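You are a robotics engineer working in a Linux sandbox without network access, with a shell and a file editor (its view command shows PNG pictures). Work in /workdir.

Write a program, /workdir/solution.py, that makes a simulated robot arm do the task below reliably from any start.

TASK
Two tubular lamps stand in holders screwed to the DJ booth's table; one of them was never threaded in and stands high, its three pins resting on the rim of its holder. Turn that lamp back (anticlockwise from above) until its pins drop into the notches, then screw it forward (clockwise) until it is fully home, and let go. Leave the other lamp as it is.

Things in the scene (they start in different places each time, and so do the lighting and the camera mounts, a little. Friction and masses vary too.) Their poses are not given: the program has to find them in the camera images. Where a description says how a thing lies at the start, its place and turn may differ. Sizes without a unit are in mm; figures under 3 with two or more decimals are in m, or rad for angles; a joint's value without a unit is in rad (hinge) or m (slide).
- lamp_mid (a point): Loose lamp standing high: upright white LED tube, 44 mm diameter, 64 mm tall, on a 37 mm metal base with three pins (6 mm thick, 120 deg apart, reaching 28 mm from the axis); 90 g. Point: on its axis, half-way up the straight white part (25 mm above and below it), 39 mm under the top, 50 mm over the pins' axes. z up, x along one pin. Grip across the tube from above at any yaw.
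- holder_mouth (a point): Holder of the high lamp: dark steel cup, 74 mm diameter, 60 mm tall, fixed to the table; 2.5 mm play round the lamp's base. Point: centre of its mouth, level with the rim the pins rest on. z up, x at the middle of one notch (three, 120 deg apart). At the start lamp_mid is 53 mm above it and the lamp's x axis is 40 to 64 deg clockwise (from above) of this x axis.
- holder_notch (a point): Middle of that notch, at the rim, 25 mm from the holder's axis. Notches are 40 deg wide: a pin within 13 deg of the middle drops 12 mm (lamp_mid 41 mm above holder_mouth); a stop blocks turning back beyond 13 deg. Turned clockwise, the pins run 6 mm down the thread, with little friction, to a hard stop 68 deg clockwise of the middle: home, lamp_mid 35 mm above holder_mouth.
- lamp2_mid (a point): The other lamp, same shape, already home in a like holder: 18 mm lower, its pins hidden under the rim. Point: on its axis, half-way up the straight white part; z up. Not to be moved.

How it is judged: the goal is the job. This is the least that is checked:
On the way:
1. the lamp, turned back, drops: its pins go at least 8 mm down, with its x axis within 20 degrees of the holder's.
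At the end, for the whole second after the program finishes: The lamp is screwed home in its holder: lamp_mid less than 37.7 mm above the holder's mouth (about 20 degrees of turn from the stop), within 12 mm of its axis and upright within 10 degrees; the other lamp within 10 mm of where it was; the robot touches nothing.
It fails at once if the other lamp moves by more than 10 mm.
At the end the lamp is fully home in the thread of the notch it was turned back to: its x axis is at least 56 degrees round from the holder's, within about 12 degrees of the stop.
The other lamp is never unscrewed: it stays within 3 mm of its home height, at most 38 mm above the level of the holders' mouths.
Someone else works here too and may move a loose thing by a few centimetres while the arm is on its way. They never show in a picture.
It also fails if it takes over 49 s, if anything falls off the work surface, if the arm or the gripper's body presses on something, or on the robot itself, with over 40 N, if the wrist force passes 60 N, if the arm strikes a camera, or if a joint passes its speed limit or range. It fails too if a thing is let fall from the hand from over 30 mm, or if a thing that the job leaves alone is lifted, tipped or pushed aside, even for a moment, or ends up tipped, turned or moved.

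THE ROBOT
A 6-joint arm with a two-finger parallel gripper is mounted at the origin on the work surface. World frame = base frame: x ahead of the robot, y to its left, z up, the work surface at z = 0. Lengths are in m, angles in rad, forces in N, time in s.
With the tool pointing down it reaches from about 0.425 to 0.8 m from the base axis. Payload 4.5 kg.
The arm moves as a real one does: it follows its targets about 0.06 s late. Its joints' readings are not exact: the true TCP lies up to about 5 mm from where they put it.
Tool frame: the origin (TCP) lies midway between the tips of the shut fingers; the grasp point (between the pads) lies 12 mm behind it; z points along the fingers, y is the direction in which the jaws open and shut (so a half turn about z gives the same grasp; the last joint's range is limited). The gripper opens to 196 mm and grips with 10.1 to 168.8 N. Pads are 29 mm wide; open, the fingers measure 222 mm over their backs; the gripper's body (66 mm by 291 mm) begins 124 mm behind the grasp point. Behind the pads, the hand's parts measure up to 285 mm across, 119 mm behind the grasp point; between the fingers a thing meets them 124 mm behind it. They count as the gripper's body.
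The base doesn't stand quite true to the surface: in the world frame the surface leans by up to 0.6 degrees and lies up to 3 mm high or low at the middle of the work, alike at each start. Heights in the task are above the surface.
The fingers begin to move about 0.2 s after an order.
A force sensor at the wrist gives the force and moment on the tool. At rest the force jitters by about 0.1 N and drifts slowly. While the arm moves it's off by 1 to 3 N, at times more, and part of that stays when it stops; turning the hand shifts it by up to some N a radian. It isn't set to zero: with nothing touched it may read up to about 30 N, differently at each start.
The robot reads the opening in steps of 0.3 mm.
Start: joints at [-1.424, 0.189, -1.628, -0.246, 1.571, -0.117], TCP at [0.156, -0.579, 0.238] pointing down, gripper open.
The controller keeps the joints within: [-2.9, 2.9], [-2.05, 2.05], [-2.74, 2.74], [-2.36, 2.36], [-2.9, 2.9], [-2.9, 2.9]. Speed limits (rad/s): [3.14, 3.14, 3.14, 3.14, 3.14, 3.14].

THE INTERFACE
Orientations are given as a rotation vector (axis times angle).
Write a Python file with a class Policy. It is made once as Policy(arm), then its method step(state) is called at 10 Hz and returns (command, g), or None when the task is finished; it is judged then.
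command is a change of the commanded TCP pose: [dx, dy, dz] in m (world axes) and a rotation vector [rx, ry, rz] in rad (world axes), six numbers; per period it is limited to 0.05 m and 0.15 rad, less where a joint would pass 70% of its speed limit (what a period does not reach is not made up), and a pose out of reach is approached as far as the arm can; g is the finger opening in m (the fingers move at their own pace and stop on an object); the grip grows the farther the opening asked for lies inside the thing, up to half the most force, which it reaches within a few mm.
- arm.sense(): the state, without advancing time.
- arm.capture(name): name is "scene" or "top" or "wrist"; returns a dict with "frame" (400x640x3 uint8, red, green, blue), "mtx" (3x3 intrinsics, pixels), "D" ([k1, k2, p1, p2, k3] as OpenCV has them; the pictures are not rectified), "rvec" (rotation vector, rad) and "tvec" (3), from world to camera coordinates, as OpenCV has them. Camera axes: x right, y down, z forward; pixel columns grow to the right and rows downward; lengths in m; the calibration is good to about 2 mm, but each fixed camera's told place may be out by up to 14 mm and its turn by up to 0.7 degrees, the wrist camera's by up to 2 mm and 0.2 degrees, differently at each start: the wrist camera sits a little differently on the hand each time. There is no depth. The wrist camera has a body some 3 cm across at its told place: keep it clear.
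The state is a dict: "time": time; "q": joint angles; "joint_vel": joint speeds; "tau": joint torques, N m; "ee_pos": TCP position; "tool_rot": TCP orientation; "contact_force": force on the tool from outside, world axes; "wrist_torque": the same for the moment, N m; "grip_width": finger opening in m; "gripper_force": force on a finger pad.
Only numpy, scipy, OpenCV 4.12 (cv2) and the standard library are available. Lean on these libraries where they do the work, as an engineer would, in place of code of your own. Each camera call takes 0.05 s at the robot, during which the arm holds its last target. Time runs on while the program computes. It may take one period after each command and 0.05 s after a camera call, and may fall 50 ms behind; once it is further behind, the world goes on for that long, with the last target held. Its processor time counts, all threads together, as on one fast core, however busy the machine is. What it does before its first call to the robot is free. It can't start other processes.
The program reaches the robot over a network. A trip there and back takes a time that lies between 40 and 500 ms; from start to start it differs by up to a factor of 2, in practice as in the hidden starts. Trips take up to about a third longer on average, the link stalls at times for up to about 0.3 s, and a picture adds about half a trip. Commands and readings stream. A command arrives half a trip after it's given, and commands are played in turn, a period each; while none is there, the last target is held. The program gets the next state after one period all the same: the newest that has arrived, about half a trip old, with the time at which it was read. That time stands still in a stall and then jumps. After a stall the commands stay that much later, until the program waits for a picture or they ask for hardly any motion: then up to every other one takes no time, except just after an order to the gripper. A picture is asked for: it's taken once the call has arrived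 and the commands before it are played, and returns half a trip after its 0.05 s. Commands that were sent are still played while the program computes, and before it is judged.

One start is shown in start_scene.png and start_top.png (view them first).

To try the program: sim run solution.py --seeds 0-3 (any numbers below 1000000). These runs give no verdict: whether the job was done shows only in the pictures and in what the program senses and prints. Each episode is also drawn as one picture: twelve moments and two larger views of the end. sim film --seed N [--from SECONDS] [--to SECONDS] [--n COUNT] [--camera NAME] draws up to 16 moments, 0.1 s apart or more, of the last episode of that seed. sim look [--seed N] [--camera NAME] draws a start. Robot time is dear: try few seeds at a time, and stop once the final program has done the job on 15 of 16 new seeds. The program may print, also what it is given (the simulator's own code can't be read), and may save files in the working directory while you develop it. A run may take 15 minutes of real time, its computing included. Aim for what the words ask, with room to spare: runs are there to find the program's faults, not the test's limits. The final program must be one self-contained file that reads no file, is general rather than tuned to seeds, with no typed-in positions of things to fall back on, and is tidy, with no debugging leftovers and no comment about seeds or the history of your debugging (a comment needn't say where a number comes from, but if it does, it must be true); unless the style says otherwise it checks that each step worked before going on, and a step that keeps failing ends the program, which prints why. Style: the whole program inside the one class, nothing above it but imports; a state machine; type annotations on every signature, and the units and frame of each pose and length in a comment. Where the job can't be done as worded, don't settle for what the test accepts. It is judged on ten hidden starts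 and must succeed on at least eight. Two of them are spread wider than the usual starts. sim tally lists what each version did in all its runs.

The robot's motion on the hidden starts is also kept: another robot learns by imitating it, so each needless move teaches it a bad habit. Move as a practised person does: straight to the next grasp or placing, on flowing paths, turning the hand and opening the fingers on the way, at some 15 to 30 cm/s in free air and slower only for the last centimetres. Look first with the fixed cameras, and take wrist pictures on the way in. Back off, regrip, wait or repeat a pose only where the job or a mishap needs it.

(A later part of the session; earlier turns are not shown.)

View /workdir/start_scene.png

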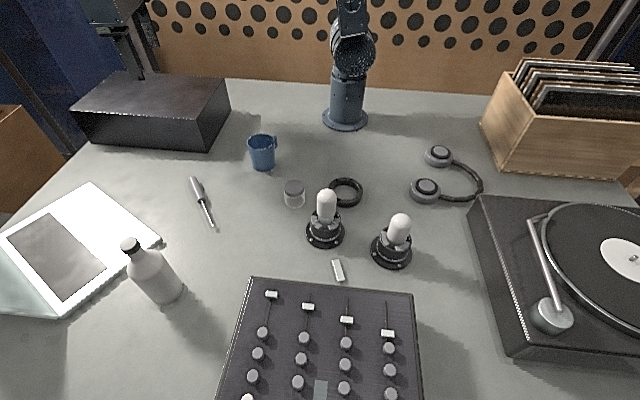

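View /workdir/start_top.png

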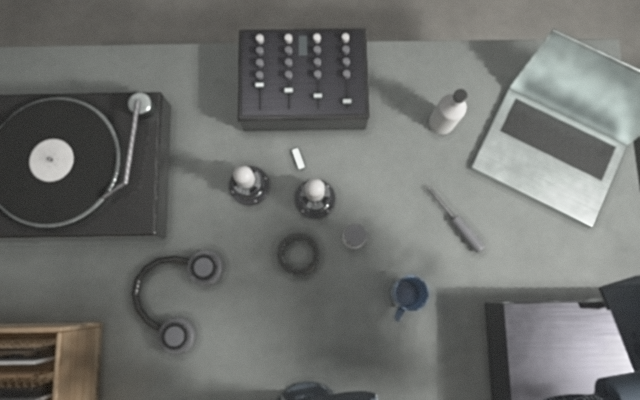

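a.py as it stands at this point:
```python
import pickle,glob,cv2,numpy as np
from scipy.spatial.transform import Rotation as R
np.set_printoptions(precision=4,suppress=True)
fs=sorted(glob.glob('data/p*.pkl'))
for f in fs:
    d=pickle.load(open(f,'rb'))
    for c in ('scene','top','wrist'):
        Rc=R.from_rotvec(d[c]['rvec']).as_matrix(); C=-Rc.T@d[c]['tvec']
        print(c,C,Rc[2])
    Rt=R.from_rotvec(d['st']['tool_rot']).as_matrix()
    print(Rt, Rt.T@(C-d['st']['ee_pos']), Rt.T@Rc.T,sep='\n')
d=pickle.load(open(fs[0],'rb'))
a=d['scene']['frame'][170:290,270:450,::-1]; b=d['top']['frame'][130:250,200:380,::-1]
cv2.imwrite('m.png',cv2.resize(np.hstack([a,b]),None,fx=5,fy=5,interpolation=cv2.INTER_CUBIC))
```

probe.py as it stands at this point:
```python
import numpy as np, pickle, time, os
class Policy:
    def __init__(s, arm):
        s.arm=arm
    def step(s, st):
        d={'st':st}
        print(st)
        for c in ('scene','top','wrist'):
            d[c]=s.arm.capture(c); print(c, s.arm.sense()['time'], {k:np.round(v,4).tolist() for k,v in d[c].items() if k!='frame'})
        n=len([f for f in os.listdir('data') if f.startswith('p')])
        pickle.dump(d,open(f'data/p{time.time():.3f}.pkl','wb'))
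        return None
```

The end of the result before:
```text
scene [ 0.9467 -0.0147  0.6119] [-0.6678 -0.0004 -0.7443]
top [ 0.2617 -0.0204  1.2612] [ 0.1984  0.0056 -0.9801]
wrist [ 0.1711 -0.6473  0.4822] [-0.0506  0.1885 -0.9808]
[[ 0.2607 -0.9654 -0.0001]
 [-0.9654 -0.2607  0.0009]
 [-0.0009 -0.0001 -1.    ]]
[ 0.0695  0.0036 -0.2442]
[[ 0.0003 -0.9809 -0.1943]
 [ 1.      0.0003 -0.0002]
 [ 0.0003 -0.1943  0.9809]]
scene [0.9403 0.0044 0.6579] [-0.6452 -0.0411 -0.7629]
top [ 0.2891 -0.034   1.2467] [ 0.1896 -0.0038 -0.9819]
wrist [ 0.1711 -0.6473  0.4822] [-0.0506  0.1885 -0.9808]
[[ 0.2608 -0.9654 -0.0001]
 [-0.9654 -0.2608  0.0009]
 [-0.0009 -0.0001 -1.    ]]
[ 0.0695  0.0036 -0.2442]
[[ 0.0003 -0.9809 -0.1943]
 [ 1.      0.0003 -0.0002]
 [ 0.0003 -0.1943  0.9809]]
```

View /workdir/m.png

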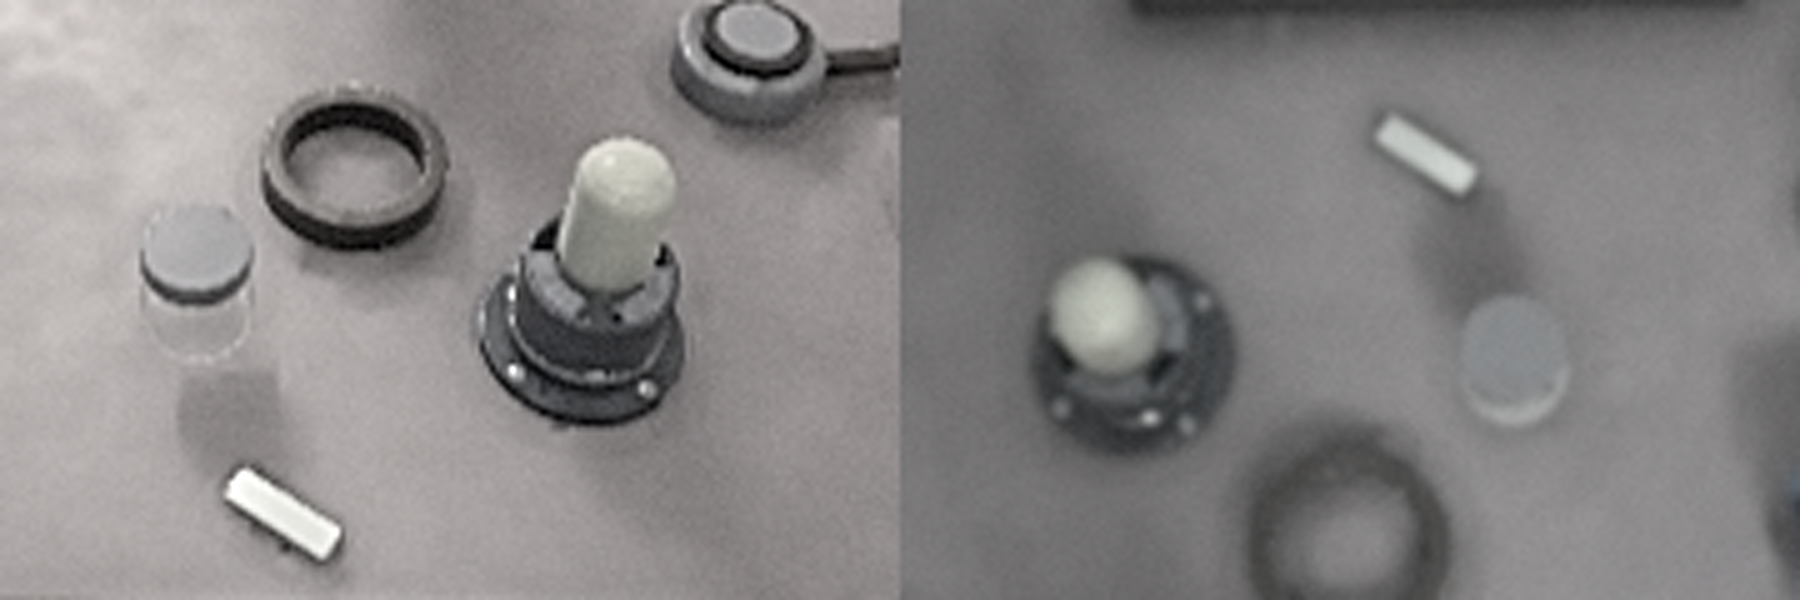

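```bash
cd /workdir; sed -i '/print/d' probe.py; sed -i "s/for c in ('scene','top','wrist'):/for c in ('scene','top','wrist'): d[c]=s.arm.capture(c)/" probe.py; cat probe.py; sim run probe.py --seeds 2-17 | grep seed; cat > a.py <<'E'
import pickle,glob,cv2,numpy as np
fs=sorted(glob.glob('data/p*.pkl'))
ds=[pickle.load(open(f,'rb')) for f in fs]
ims=[d['scene']['frame'][100:340,90:540,::-1] for d in ds[:16]]
cv2.imwrite('m.png',np.vstack([np.hstack(ims[i:i+4]) for i in range(0,16,4)]))
ims=[d['top']['frame'][60:320,110:560,::-1] for d in ds[:16]]
cv2.imwrite('m2.png',np.vstack([np.hstack(ims[i:i+4]) for i in range(0,16,4)]))
E
python3 a.py
```

View /workdir/m.png

View /workdir/m2.png

```text
import numpy as np, pickle, time, os
class Policy:
    def __init__(s, arm):
        s.arm=arm
    def step(s, st):
        d={'st':st}
        for c in ('scene','top','wrist'): d[c]=s.arm.capture(c)
        n=len([f for f in os.listdir('data') if f.startswith('p')])
        pickle.dump(d,open(f'data/p{time.time():.3f}.pkl','wb'))
        return None
seed 2: ran (1.77 s)
seed 3: ran (1.76 s)
seed 4: ran (1.75 s)
seed 5: ran (1.71 s)
seed 6: ran (1.73 s)
seed 7: ran (1.64 s)
seed 8: ran (1.75 s)
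seed 9: ran (1.72 s)
seed 10: ran (1.76 s)
seed 11: ran (1.65 s)
seed 12: ran (1.72 s)
seed 13: ran (1.75 s)
seed 14: ran (1.69 s)
seed 15: ran (1.74 s)
seed 16: ran (1.64 s)
seed 17: ran (1.64 s)
```

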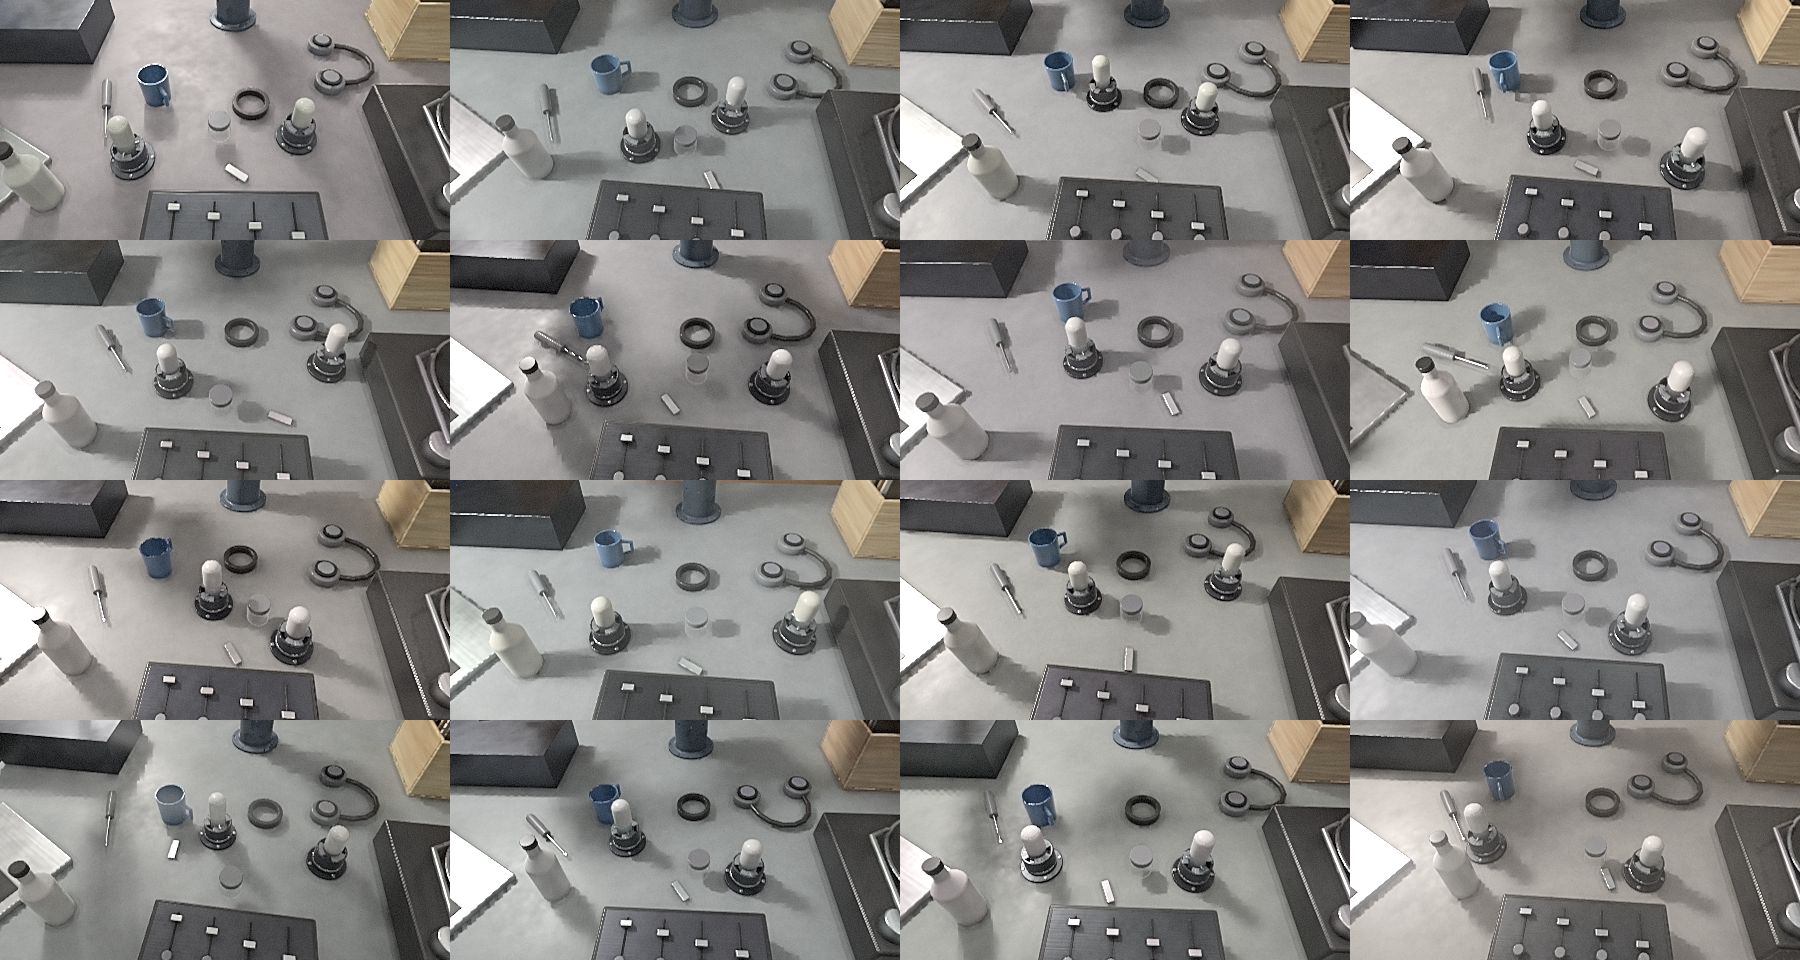

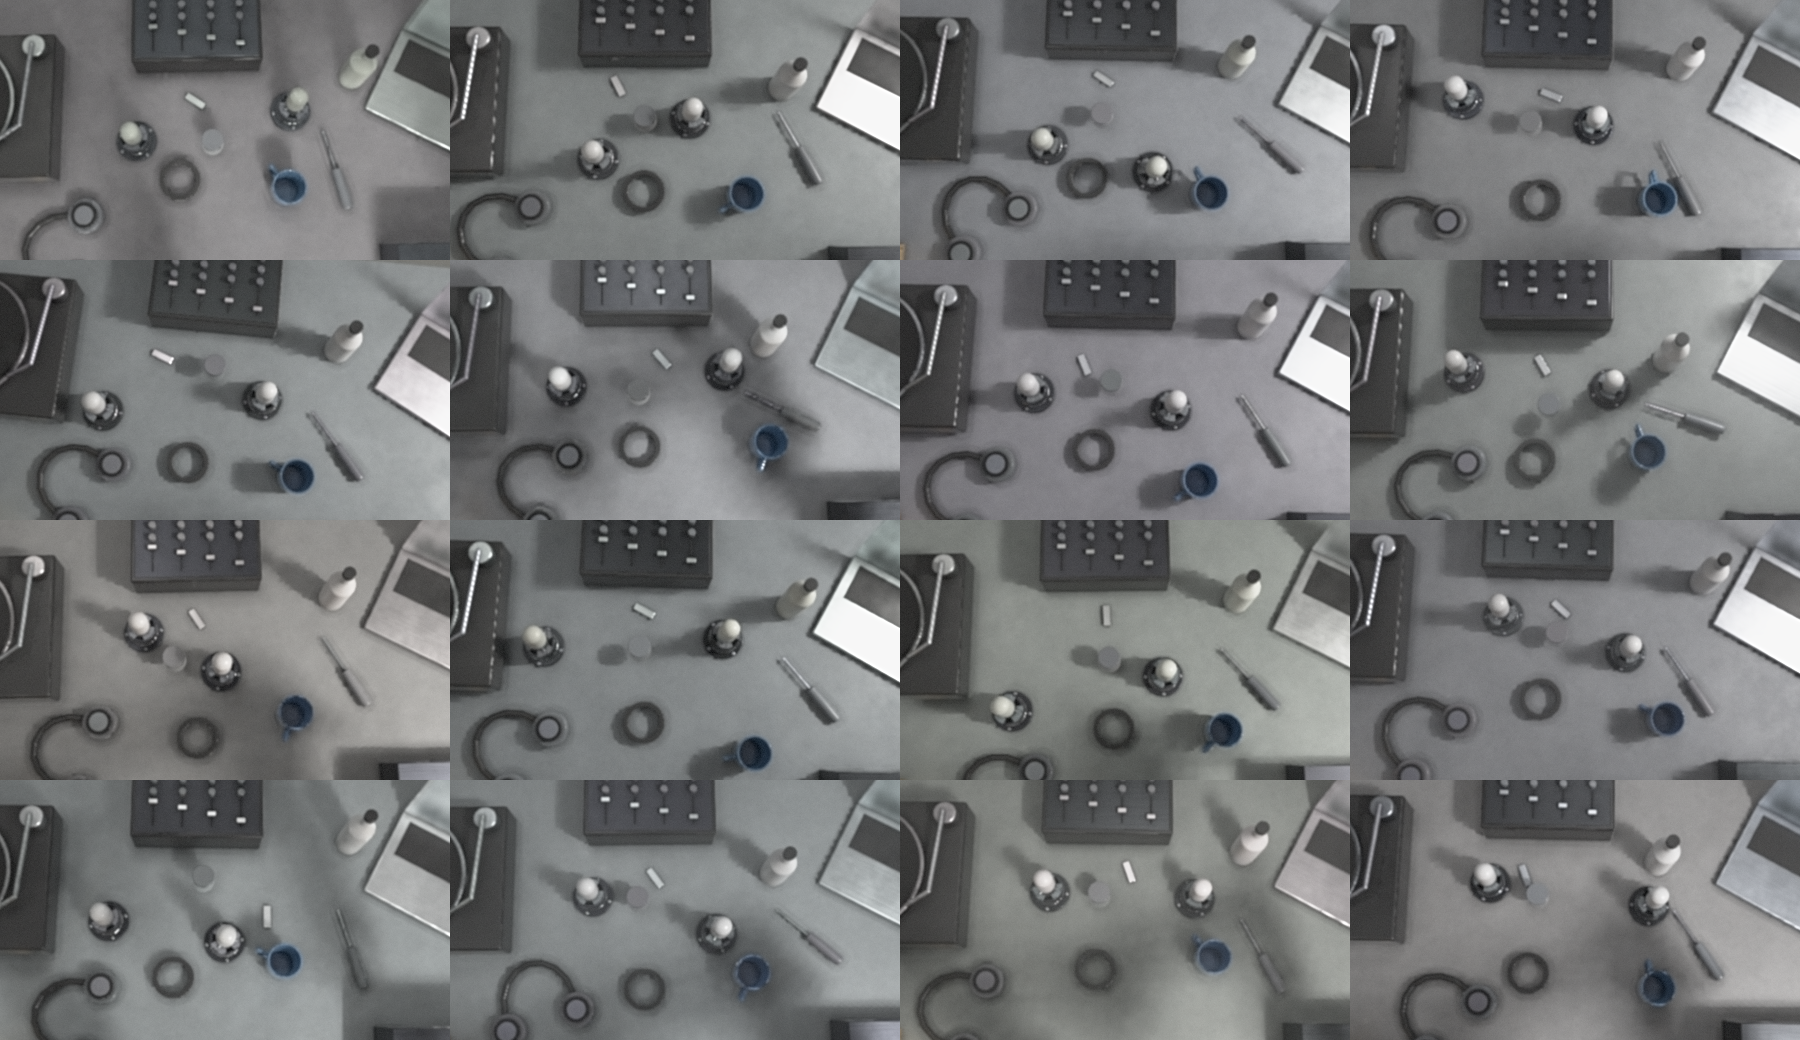

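```bash
cd /workdir; cat > vis.py <<'E'
import cv2,numpy as np
from scipy.spatial.transform import Rotation as Rot
from scipy import ndimage, optimize
def project(v,P):
    Rc=Rot.from_rotvec(v['rvec']).as_matrix()
    c=P@Rc.T+np.ravel(v['tvec']); xy=c[...,:2]/c[...,2:]
    r2=(xy**2).sum(-1,keepdims=True); D=np.ravel(v['D'])
    xy=xy*(1+D[0]*r2+D[1]*r2**2)
    K=np.asarray(v['mtx']); return xy*[K[0,0],K[1,1]]+K[:2,2]
def eye(v): return -Rot.from_rotvec(v['rvec']).as_matrix().T@np.ravel(v['tvec'])
def loggray(v): return np.log(cv2.cvtColor(v['frame'],cv2.COLOR_RGB2GRAY).astype(np.float32)+20)
def samp(img,uv):
    uv=uv.astype(np.float32)
    return cv2.remap(img,uv[...,0],uv[...,1],cv2.INTER_LINEAR,borderMode=cv2.BORDER_REPLICATE)
def score(v,G):
    img=cv2.GaussianBlur(loggray(v),(0,0),1.0)
    to=eye(v)[:2]-G; az=np.arctan2(to[...,1],to[...,0])
    def at(r,a,z): return samp(img,project(v,np.dstack([G[...,0]+r*np.cos(az+a),G[...,1]+r*np.sin(az+a),np.full(az.shape,z)])))
    tube=np.array([at(0.011,a,0.125) for a in (0,1.57,3.14,-1.57)]+[at(0,0,0.11)])
    A=np.radians([-90,-60,-30,0,30,60,90])
    dark=np.array([at(0.042,a,0.008) for a in A])
    out=np.array([at(0.062,a,0.0) for a in A])
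    d=dark.mean(0)
    return np.minimum(tube.mean(0)-tube.std(0)-d, 2*(np.median(out-dark,0)))-dark.std(0)*0.5
def coarse(views):
    xs=np.arange(0.25,0.85,0.005); ys=np.arange(-0.55,0.55,0.005)
    G=np.dstack(np.meshgrid(xs,ys,indexing='ij'))
    S=[score(v,G) for v in views]
    T=np.minimum(*[ndimage.maximum_filter(s,9) for s in S])+0.01*sum(S)
    res=[]
    for k in range(3):
        i=np.unravel_index(T.argmax(),T.shape); dist=np.linalg.norm(G-G[i],axis=-1)
        res.append((T[i],[G[np.unravel_index(np.where(dist<0.04,s,-9).argmax(),s.shape)] for s in S]))
        T[dist<0.08]=-9
    return res
if __name__=='__main__':
    import pickle,glob,time
    np.set_printoptions(precision=3,suppress=True)
    for f in sorted(glob.glob('data/p*.pkl')):
        d=pickle.load(open(f,'rb')); t=time.time()
        r=coarse([d['scene'],d['top']]); print(round(time.time()-t,2),*[f'{a:.2f} {b[0]} {b[1]} |' for a,b in r])
E
python3 vis.py
```

```text
0.15 0.69 [0.525 0.155] [0.51 0.17] | 0.56 [0.735 0.395] [0.73 0.41] | 0.55 [ 0.59  -0.245] [ 0.585 -0.215] |
0.16 0.82 [ 0.55  -0.115] [ 0.585 -0.115] | 0.81 [0.445 0.115] [0.48  0.115] | 0.54 [0.38  0.005] [0.395 0.01 ] |
0.18 0.92 [ 0.415 -0.11 ] [ 0.425 -0.12 ] | 0.77 [0.48 0.15] [0.485 0.14 ] | 0.42 [ 0.7   -0.195] [ 0.725 -0.21 ] |
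0.17 1.04 [ 0.55 -0.11] [ 0.57 -0.12] | 0.80 [0.605 0.22 ] [0.635 0.215] | 0.51 [0.375 0.02 ] [0.375 0.02 ] |
0.15 0.83 [0.445 0.255] [0.465 0.25 ] | 0.77 [ 0.525 -0.15 ] [ 0.53  -0.145] | 0.51 [0.355 0.025] [0.35 0.03] |
0.15 1.10 [0.54 0.2 ] [0.545 0.195] | 0.74 [ 0.575 -0.2  ] [ 0.58 -0.2 ] | 0.50 [0.4   0.015] [0.39 0.02] |
0.15 0.81 [ 0.475 -0.155] [ 0.5  -0.16] | 0.80 [0.515 0.19 ] [0.53  0.175] | 0.49 [0.39  0.035] [0.39 0.03] |
0.13 0.91 [ 0.55 -0.16] [ 0.555 -0.16 ] | 0.69 [0.585 0.21 ] [0.59 0.2 ] | 0.44 [0.71  0.395] [0.735 0.39 ] |
0.15 0.94 [0.58  0.145] [0.61 0.14] | 0.89 [ 0.48 -0.05] [ 0.505 -0.055] | 0.51 [0.715 0.395] [0.76  0.395] |
0.14 1.01 [ 0.58  -0.205] [ 0.575 -0.205] | 0.75 [0.55  0.245] [0.55 0.24] | 0.54 [ 0.385 -0.005] [ 0.36  -0.005] |
0.15 0.93 [0.38 0.22] [0.38 0.23] | 0.89 [ 0.465 -0.15 ] [ 0.465 -0.145] | 0.54 [ 0.35  -0.025] [ 0.33 -0.02] |
0.13 0.83 [ 0.515 -0.195] [ 0.515 -0.205] | 0.60 [0.595 0.12 ] [0.605 0.11 ] | 0.44 [0.405 0.02 ] [0.39 0.01] |
0.15 0.75 [0.515 0.215] [0.51 0.22] | 0.69 [ 0.48  -0.065] [ 0.46  -0.065] | 0.57 [0.725 0.385] [0.75  0.395] |
0.14 0.78 [0.555 0.15 ] [0.58  0.155] | 0.70 [ 0.455 -0.16 ] [ 0.48 -0.15] | 0.48 [0.715 0.39 ] [0.755 0.405] |
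0.15 0.82 [0.565 0.145] [0.575 0.145] | 0.46 [ 0.555 -0.225] [ 0.565 -0.22 ] | 0.38 [0.725 0.395] [0.74 0.4 ] |
0.15 0.82 [0.575 0.15 ] [0.58  0.155] | 0.50 [0.365 0.045] [0.36 0.05] | 0.48 [ 0.51  -0.255] [ 0.54  -0.245] |
0.15 0.78 [0.57  0.005] [0.565 0.01 ] | 0.70 [ 0.545 -0.17 ] [ 0.525 -0.16 ] | 0.41 [0.415 0.01 ] [0.4   0.025] |
0.15 1.27 [0.525 0.18 ] [0.51 0.16] | 0.65 [ 0.555 -0.12 ] [ 0.55 -0.15] | 0.38 [0.615 0.545] [0.59  0.525] |
```

```bash
cd /workdir; (sed '/^if __name__/,$d' vis.py; cat <<'E'
import pickle,time
class Policy:
    def __init__(s, arm):
        s.arm=arm; s.g=0.196; s.gen=None; s.log=[]; s.pics=[]
    def step(s,st):
        s.st=st; s.log.append(st)
        if s.gen is None: s.gen=s.run()
        try: return next(s.gen)
        except StopIteration:
            pickle.dump((s.pics,s.log),open(f'data/e{time.time():.3f}.pkl','wb')); return None
    def go(s,p,yaw,T):
        p0=s.p.copy(); y0=s.yaw; n=int(T*10); p=np.array(p)
        a=np.array([np.hypot(*p0[:2]),np.arctan2(p0[1],p0[0]),p0[2]]); b=np.array([np.hypot(*p[:2]),np.arctan2(p[1],p[0]),p[2]])
        for i in range(1,n+1):
            u=i/n; u=u*u*(3-2*u); c=a+(b-a)*u
            q=np.array([c[0]*np.cos(c[1]),c[0]*np.sin(c[1]),c[2]]); y=y0+(yaw-y0)*u
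            cmd=np.r_[q-s.p,0,0,y-s.yaw]; s.p=q; s.yaw=y
            yield cmd,s.g
    def pic(s,wait=2):
        for i in range(wait): yield np.zeros(6),s.g
        v=s.arm.capture('wrist'); v['st']=s.arm.sense(); v['p']=s.p.copy(); s.pics.append(v)
    def run(s):
        V=[s.arm.capture(c) for c in('scene','top')]; s.pics+=V
        r=coarse(V); L=sorted([np.mean(x[1],0) for x in r[:2]],key=lambda p:p[1]); print(L)
        s.p=s.st['ee_pos'].copy(); R=Rot.from_rotvec(s.st['tool_rot']).as_matrix(); s.yaw=np.arctan2(R[1,0],R[0,0])
        s.g=0.08
        for k,l in enumerate(L):
            yield from s.go([l[0]-0.04,l[1],0.25],0,3 if k==0 else 2); yield from s.pic()
            yield from s.go([l[0]-0.04,l[1],0.18],0,0.8); yield from s.pic()
            yield from s.go([l[0],l[1],0.17],0,0.6); yield from s.pic()
            yield from s.go([l[0],l[1],0.17],-1.2,1.4); yield from s.pic()
E
) > ex1.py; sim run ex1.py --seeds 3; cat > a.py <<'E'
import pickle,glob,cv2,numpy as np
P,L=pickle.load(open(sorted(glob.glob('data/e*.pkl'))[-1],'rb'))
ims=[p['frame'][...,::-1] for p in P[1:]]
cv2.imwrite('m.png',np.vstack([np.hstack(ims[i:i+3]) for i in range(0,9,3)]))
E
python3 a.py
```

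View /workdir/m.png

```text
seed 3: ran (15.11 s)
  peaks (forces smoothed over 0.04 s; joint_speed as a share of its limit): {'wrist_N': 1.44, 'joint_speed': 0.41}
  printed:
    [array([ 0.42 , -0.115]), array([0.4825, 0.145 ])]
seed 3 drawn, picture: /workdir/pics/film_19_3.png
1 run
```

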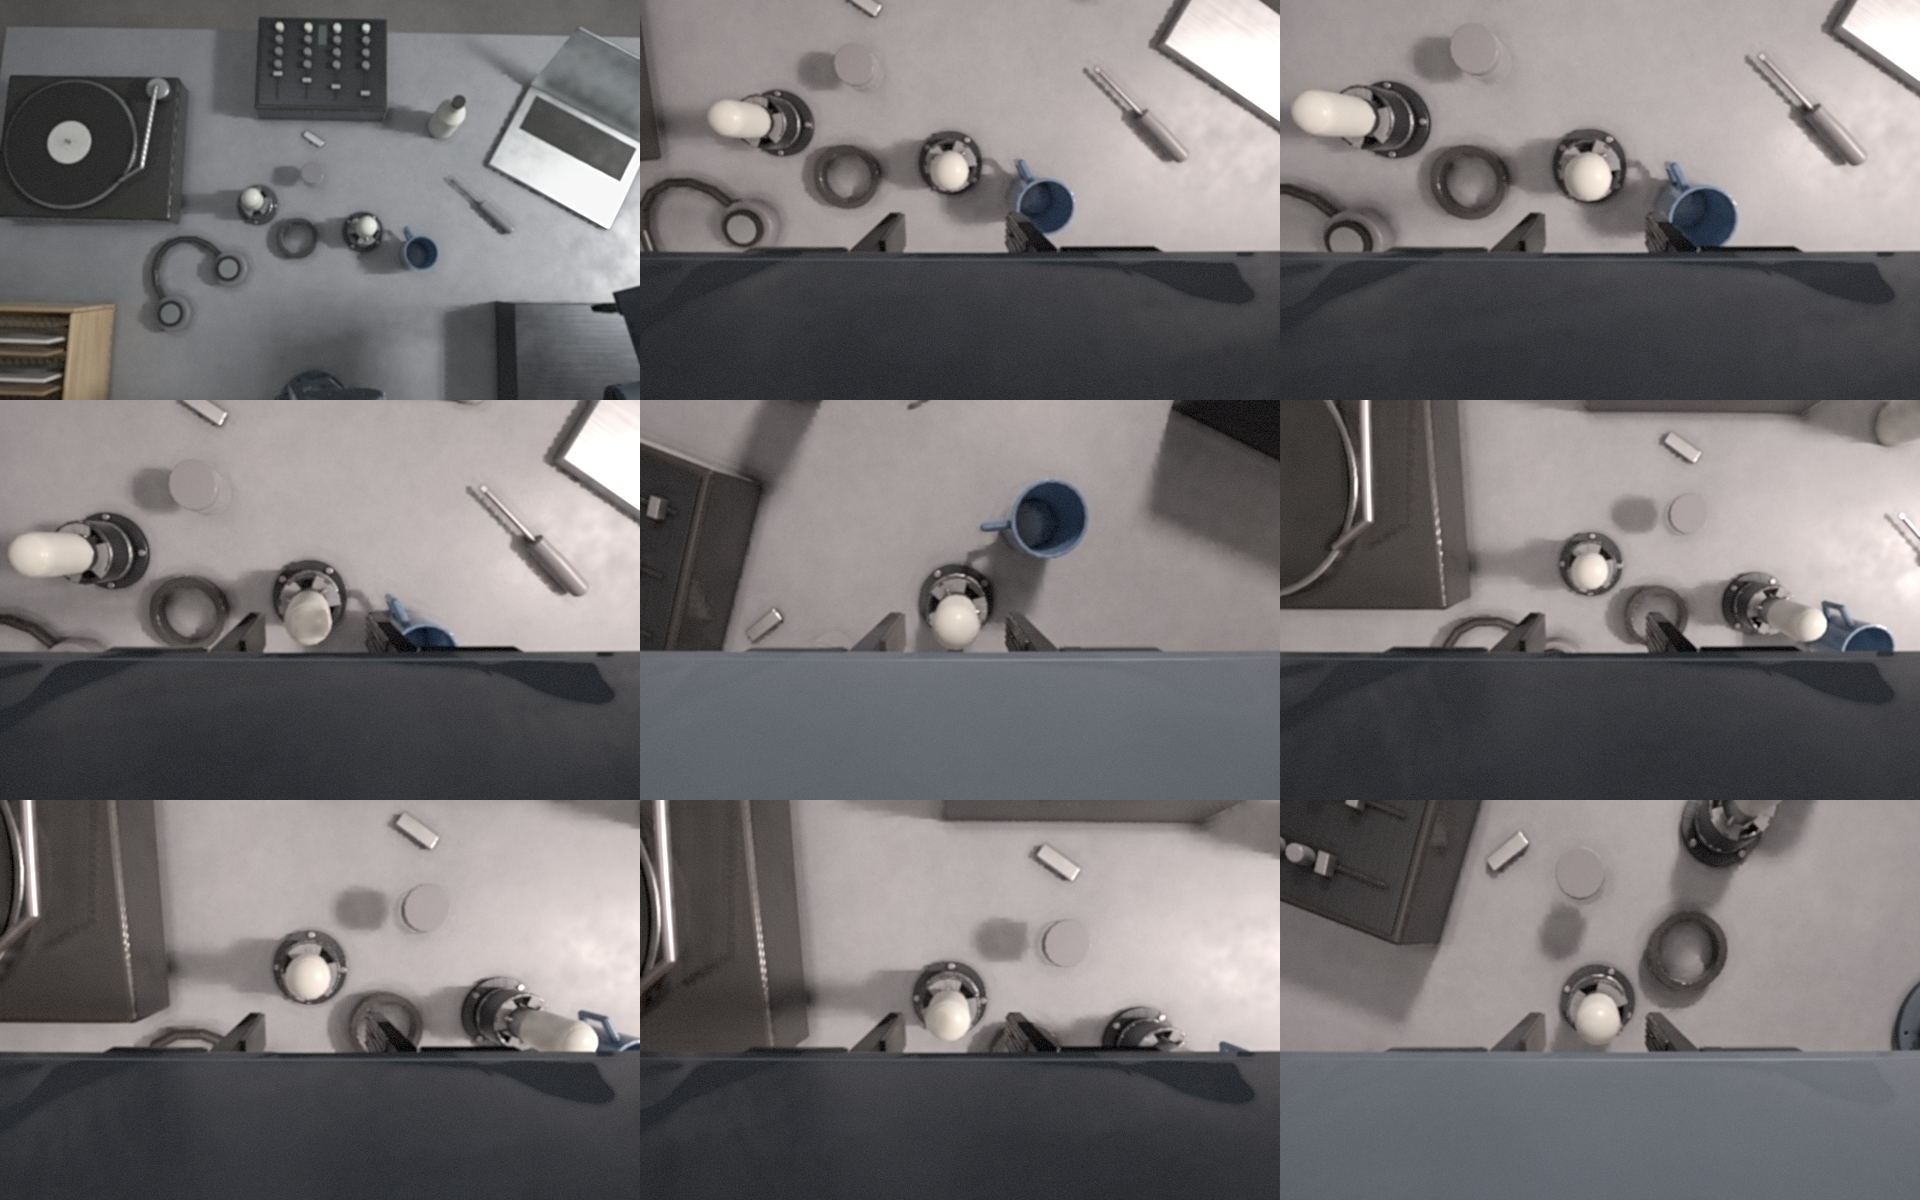

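```bash
cd /workdir; cat > a.py <<'E'
import pickle,glob,cv2,numpy as np
from vis import *
P,L=pickle.load(open(sorted(glob.glob('data/e*.pkl'))[-1],'rb'))
def crop(i,c,w=60): 
    im=cv2.getRectSubPix(P[i]['frame'][...,::-1].copy(),(2*w,2*w),c)
    im=(255*(im/255.)**0.7).astype(np.uint8)
    return cv2.resize(im,(600,600),interpolation=cv2.INTER_CUBIC)
ims=[crop(3,(310,170),50),crop(4,(310,205),50),crop(5,(317,205),50),crop(7,(525,220),75),crop(4,(80,150),75),crop(8,(310,205),50)]
cv2.imwrite('m.png',np.vstack([np.hstack(ims[i:i+3]) for i in range(0,6,3)]))
np.set_printoptions(precision=4,suppress=True)
for p in P[2:]: print(p['p'],p['st']['ee_pos'],p['st']['q'],p['st']['grip_width'],p['st']['contact_force'],p['st']['wrist_torque'])
E
python3 a.py
```

View /workdir/m.png

View /workdir/pics/film_19_3.png

```text
[ 0.38  -0.115  0.25 ] [ 0.38   -0.1151  0.2504] [-0.4715 -0.3874 -2.096  -0.1379  1.5708 -0.4716] 0.079968 [ 2.9917 -0.299  -0.0811] [-0.0151 -0.0251  0.0005]
[ 0.38  -0.115  0.18 ] [ 0.3799 -0.1151  0.1804] [-0.4715 -0.3265 -2.2963 -0.3989  1.5708 -0.4716] 0.079968 [2.8646 0.1297 0.1526] [-0.0087 -0.0236  0.0087]
[ 0.42  -0.115  0.17 ] [ 0.42   -0.1151  0.1702] [-0.4291 -0.1877 -2.2403 -0.4814  1.5708 -0.4292] 0.079968 [3.1637 0.0192 0.0337] [-0.0094 -0.0308  0.0021]
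[ 0.42  -0.115  0.17 ] [ 0.42   -0.1151  0.1702] [-0.4291 -0.1877 -2.2403 -0.4814  1.5708  0.7708] 0.079968 [ 2.9398 -0.2366 -0.06  ] [-0.0134 -0.0215  0.0164]
[0.4425 0.145  0.25  ] [0.4425 0.1449 0.2504] [ 0.1654 -0.183  -1.9618 -0.208   1.5708  0.1653] 0.079968 [ 3.0402 -0.2398  0.1853] [-0.024  -0.0148  0.    ]
[0.4425 0.145  0.18  ] [0.4425 0.1449 0.1803] [ 0.1654 -0.1134 -2.1447 -0.4602  1.5708  0.1653] 0.079968 [ 2.8352 -0.0598  0.3533] [-0.0165 -0.0254  0.0033]
[0.4825 0.145  0.17  ] [0.4825 0.1448 0.1702] [ 0.152   0.0076 -2.069  -0.5054  1.5708  0.1521] 0.079968 [ 3.0223 -0.1175  0.143 ] [-0.0214 -0.0201  0.002 ]
[0.4825 0.145  0.17  ] [0.4825 0.1448 0.1702] [ 0.152   0.0076 -2.069  -0.5054  1.5708  1.3519] 0.079968 [3.1468 0.0141 0.0531] [-0.0245 -0.0214  0.0293]
```

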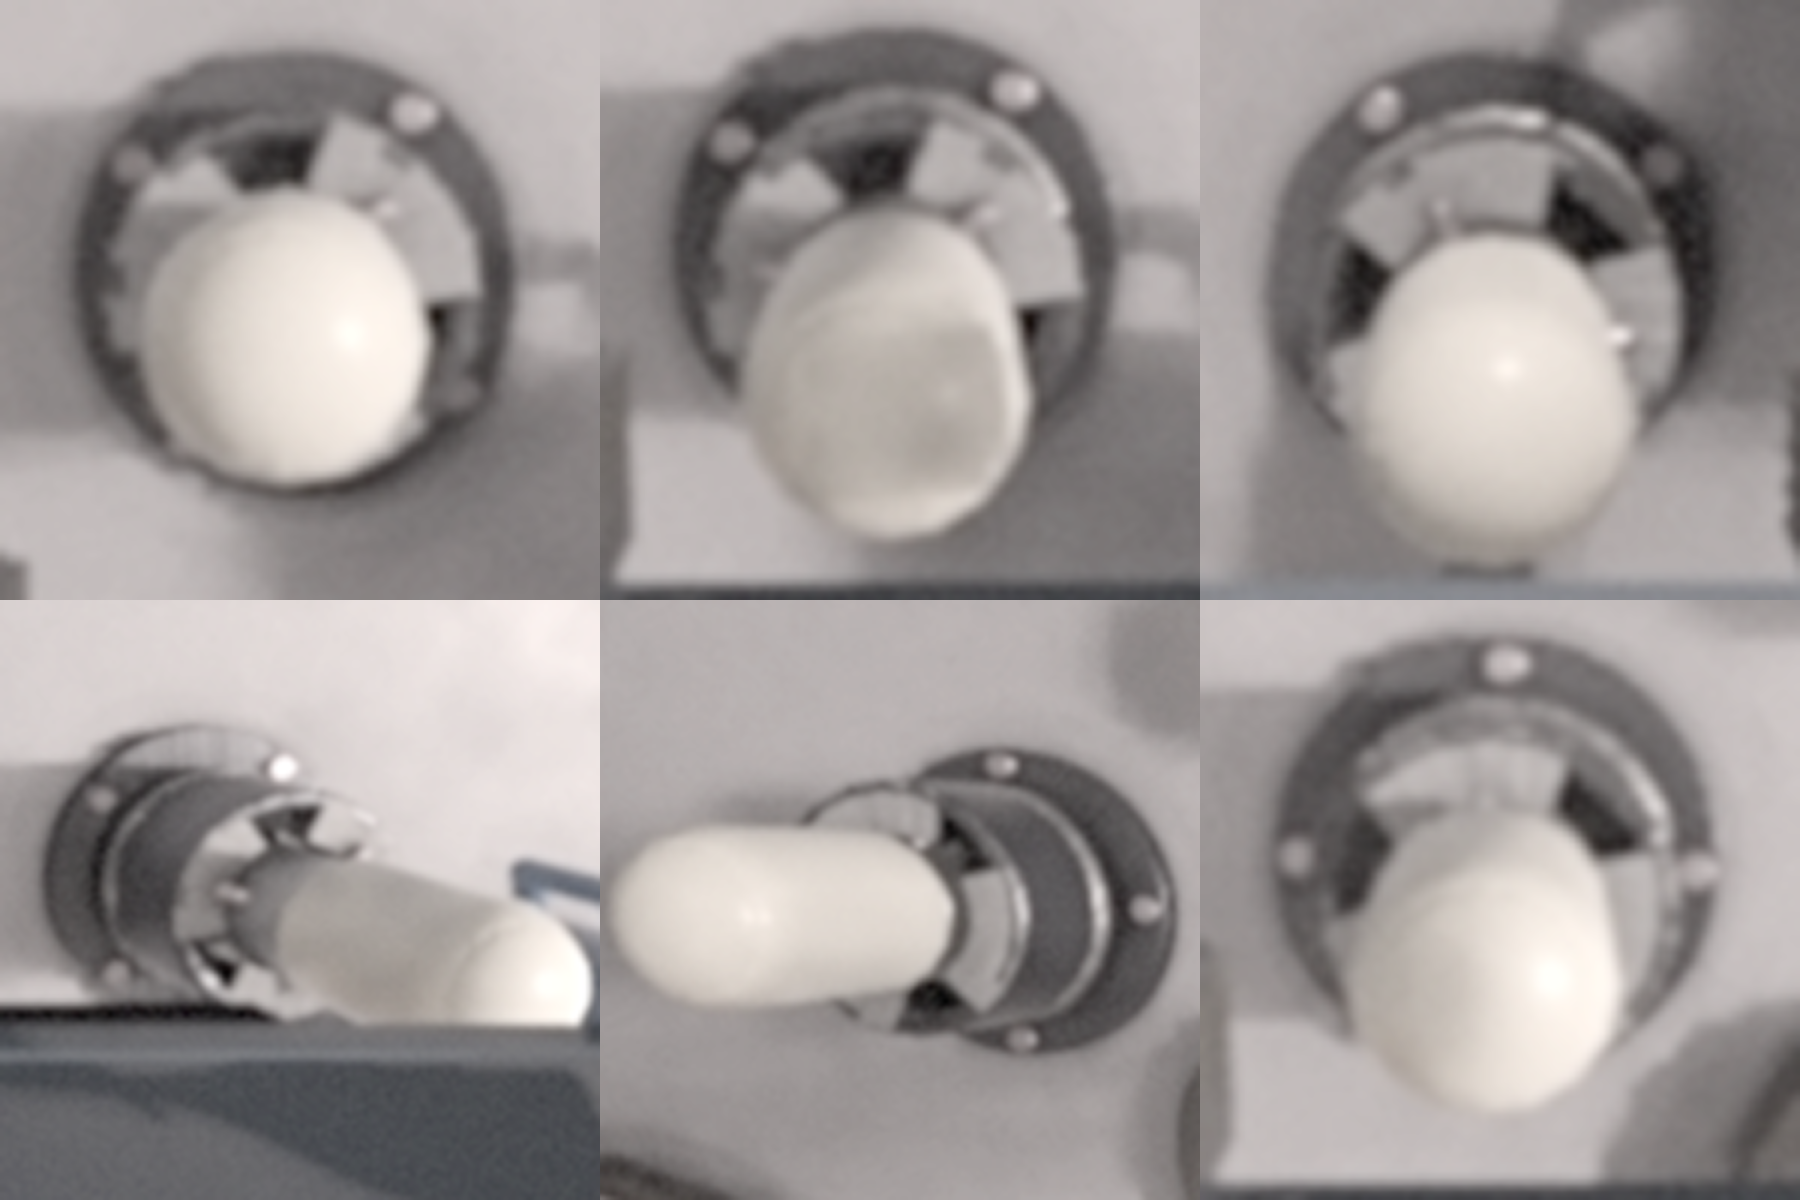

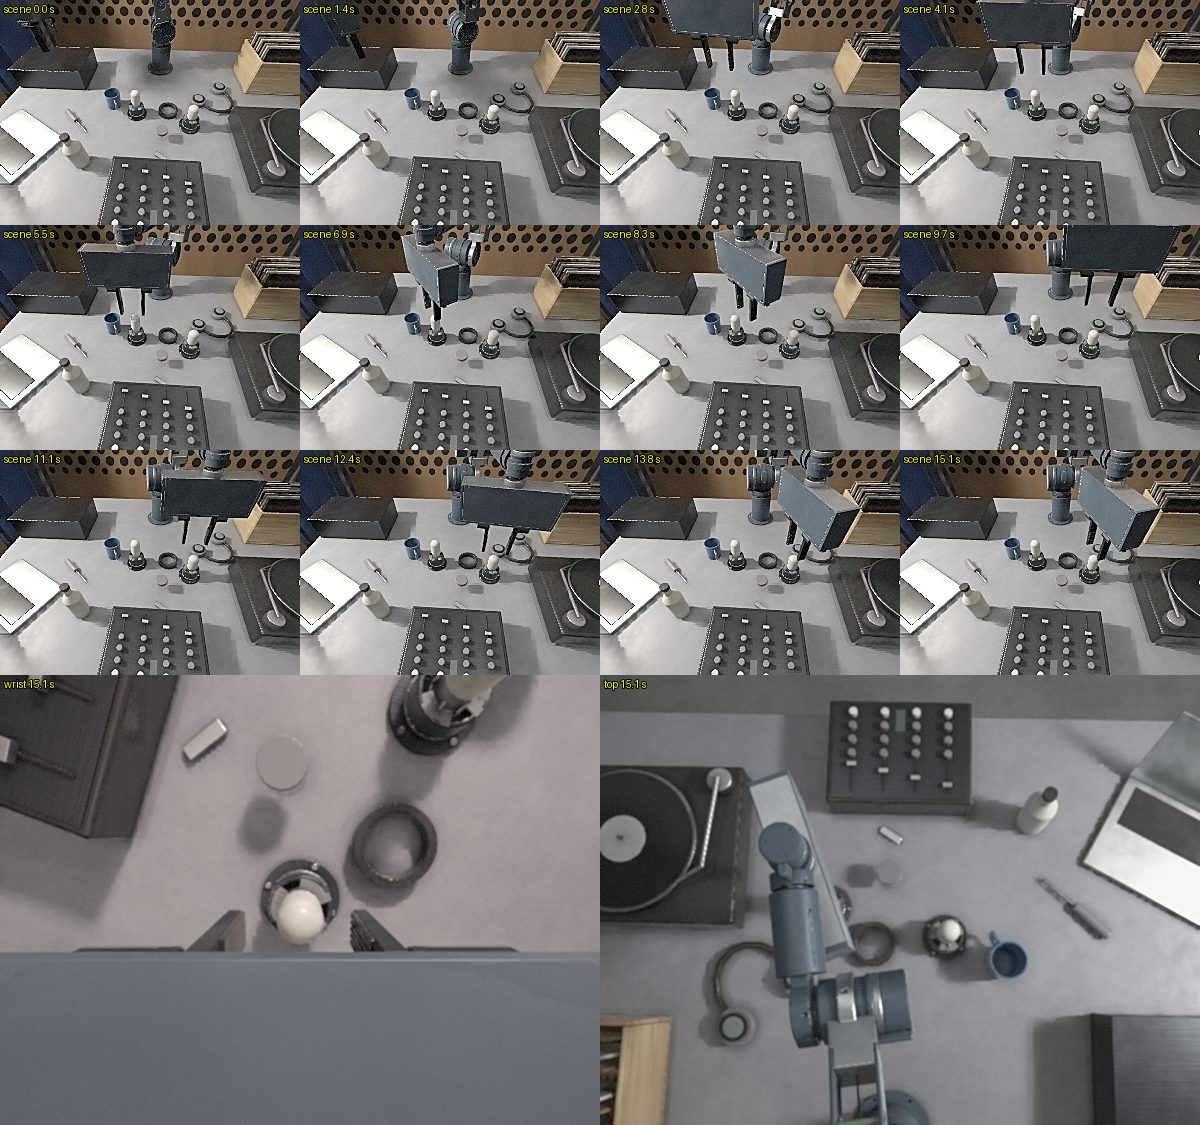

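```bash
cd /workdir; cat > vis2.py <<'E'
from vis import *
t=np.linspace(0,np.pi/2,8)
TUBE=np.r_[[[0.022,-0.025]],np.c_[0.022*np.cos(t),0.025+0.014*np.sin(t)]]
CUP=np.array([[0.037,0.005],[0.037,0.060]])
def prep(v):
    g=cv2.GaussianBlur(loggray(v),(0,0),0.8)
    v['grad']=np.dstack([cv2.Sobel(g,cv2.CV_32F,1,0),cv2.Sobel(g,cv2.CV_32F,0,1)])/8
def hull(v,prof,o,n=60):
    a=np.linspace(0,2*np.pi,72,endpoint=False)
    P=np.array([[r*np.cos(a),r*np.sin(a),np.full(len(a),z)] for r,z in prof]).transpose(0,2,1).reshape(-1,3)
    uv=project(v,P+o); i=cv2.convexHull(uv.astype(np.float32),returnPoints=False).ravel(); i=np.r_[i,i[0]]
    s=np.r_[0,np.cumsum(np.linalg.norm(np.diff(uv[i],axis=0),axis=1))]
    Q=np.stack([np.interp(np.linspace(0,s[-1],n,endpoint=False),s,c) for c in P[i].T],1)
    q=project(v,Q+o); tg=np.roll(q,-1,0)-np.roll(q,1,0); N=np.c_[tg[:,1],-tg[:,0]]; N/=np.linalg.norm(N,axis=1,keepdims=True)
    return Q,q,N
def outside(q,poly): 
    poly=poly.astype(np.float32)
    return np.array([cv2.pointPolygonTest(poly,tuple(map(float,p)),True)<-2 for p in q])
def model(v,foot,mid,FL):
    T=hull(v,TUBE,mid); C=hull(v,CUP,foot); F=hull(v,FL,foot)
    k=outside(F[1],T[1])&outside(F[1],C[1])
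    return (T[0],-T[2]),(F[0][k],F[2][k])
def escore(v,part,O):
    g=samp(v['grad'],project(v,O[:,None]+part[0])); d=(g*part[1]).sum(-1)
    d=d/np.sqrt(np.abs(d)+0.03)
    return np.maximum(d,-0.3*d).mean(1)
def draw(v,foot,mid,FL,w=45,S=400):
    T,F=model(v,foot,mid,FL); c=project(v,(foot+mid)/2+[0,0,0.015]); c=np.round(c)
    im=cv2.resize(cv2.getRectSubPix(v['frame'][...,::-1].copy(),(2*w+1,2*w+1),tuple(c)),(S,S),interpolation=cv2.INTER_CUBIC)
    for P,col in((T[0]+mid,(0,0,255)),(F[0]+foot,(0,255,0))):
        for p in project(v,P): cv2.circle(im,tuple(np.round((p-c+w+0.5)*S/(2*w+1)-0.5).astype(int)),1,col,-1)
    return im
if __name__=='__main__':
    import pickle,glob
    np.set_printoptions(precision=4,suppress=True)
    P,L=pickle.load(open(sorted(glob.glob('data/e*.pkl'))[0],'rb'))
    for v in P: prep(v)
    ims=[]
    for l,h,idx in(([0.42,-0.11],0.113,[2,3,4,5,6]),([0.4825,0.145],0.095,[2,3,4,6,7,8,9])):
        FL=np.array([[0.05,0],[0.05,0.004]])
        V=[P[i] for i in idx]
        G=np.mgrid[-.02:.02:.001,-.02:.02:.001,0:1].reshape(3,-1).T
        foot=np.r_[l,0]; mid=np.r_[l,h]
        M=[model(v,foot,mid,FL) for v in V]
        o=G[sum(escore(v,m[0],G+mid)+escore(v,m[1],G+foot) for v,m in zip(V,M)).argmax()]
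        def f(x):
            x=x/1000
            FL=np.array([[x[6],0],[x[6],0.004]])
            M=[model(v,x[:3],x[3:6],FL) for v in V]
            return -sum(escore(v,m[0],x[None,3:6])+escore(v,m[1],x[None,:3]) for v,m in zip(V,M))[0]
        x0=np.r_[foot+o,mid+o,0.05]*1000
        r=optimize.minimize(f,x0,method='Nelder-Mead',options=dict(initial_simplex=np.vstack([x0,x0+1.5*np.eye(7)]),xatol=0.05,maxfev=500))
        print(r.x,r.fun); x=r.x/1000
        ims+=[draw(v,x[:3],x[3:6],np.array([[x[6],0],[x[6],0.004]]),60,450) for v in V]
    cv2.imwrite('m.png',np.vstack([np.hstack(ims[i:i+4]) for i in range(0,12,4)]))
E
python3 vis2.py
```

View /workdir/m.png

```text
[ 414.9889 -107.9363    2.7371  415.4425 -109.4116  112.087    49.9003] -3.1953868800978786
[476.2371 152.1117   1.2254 476.3681 151.1389  94.2182  49.8443] -4.5373339309210765
```

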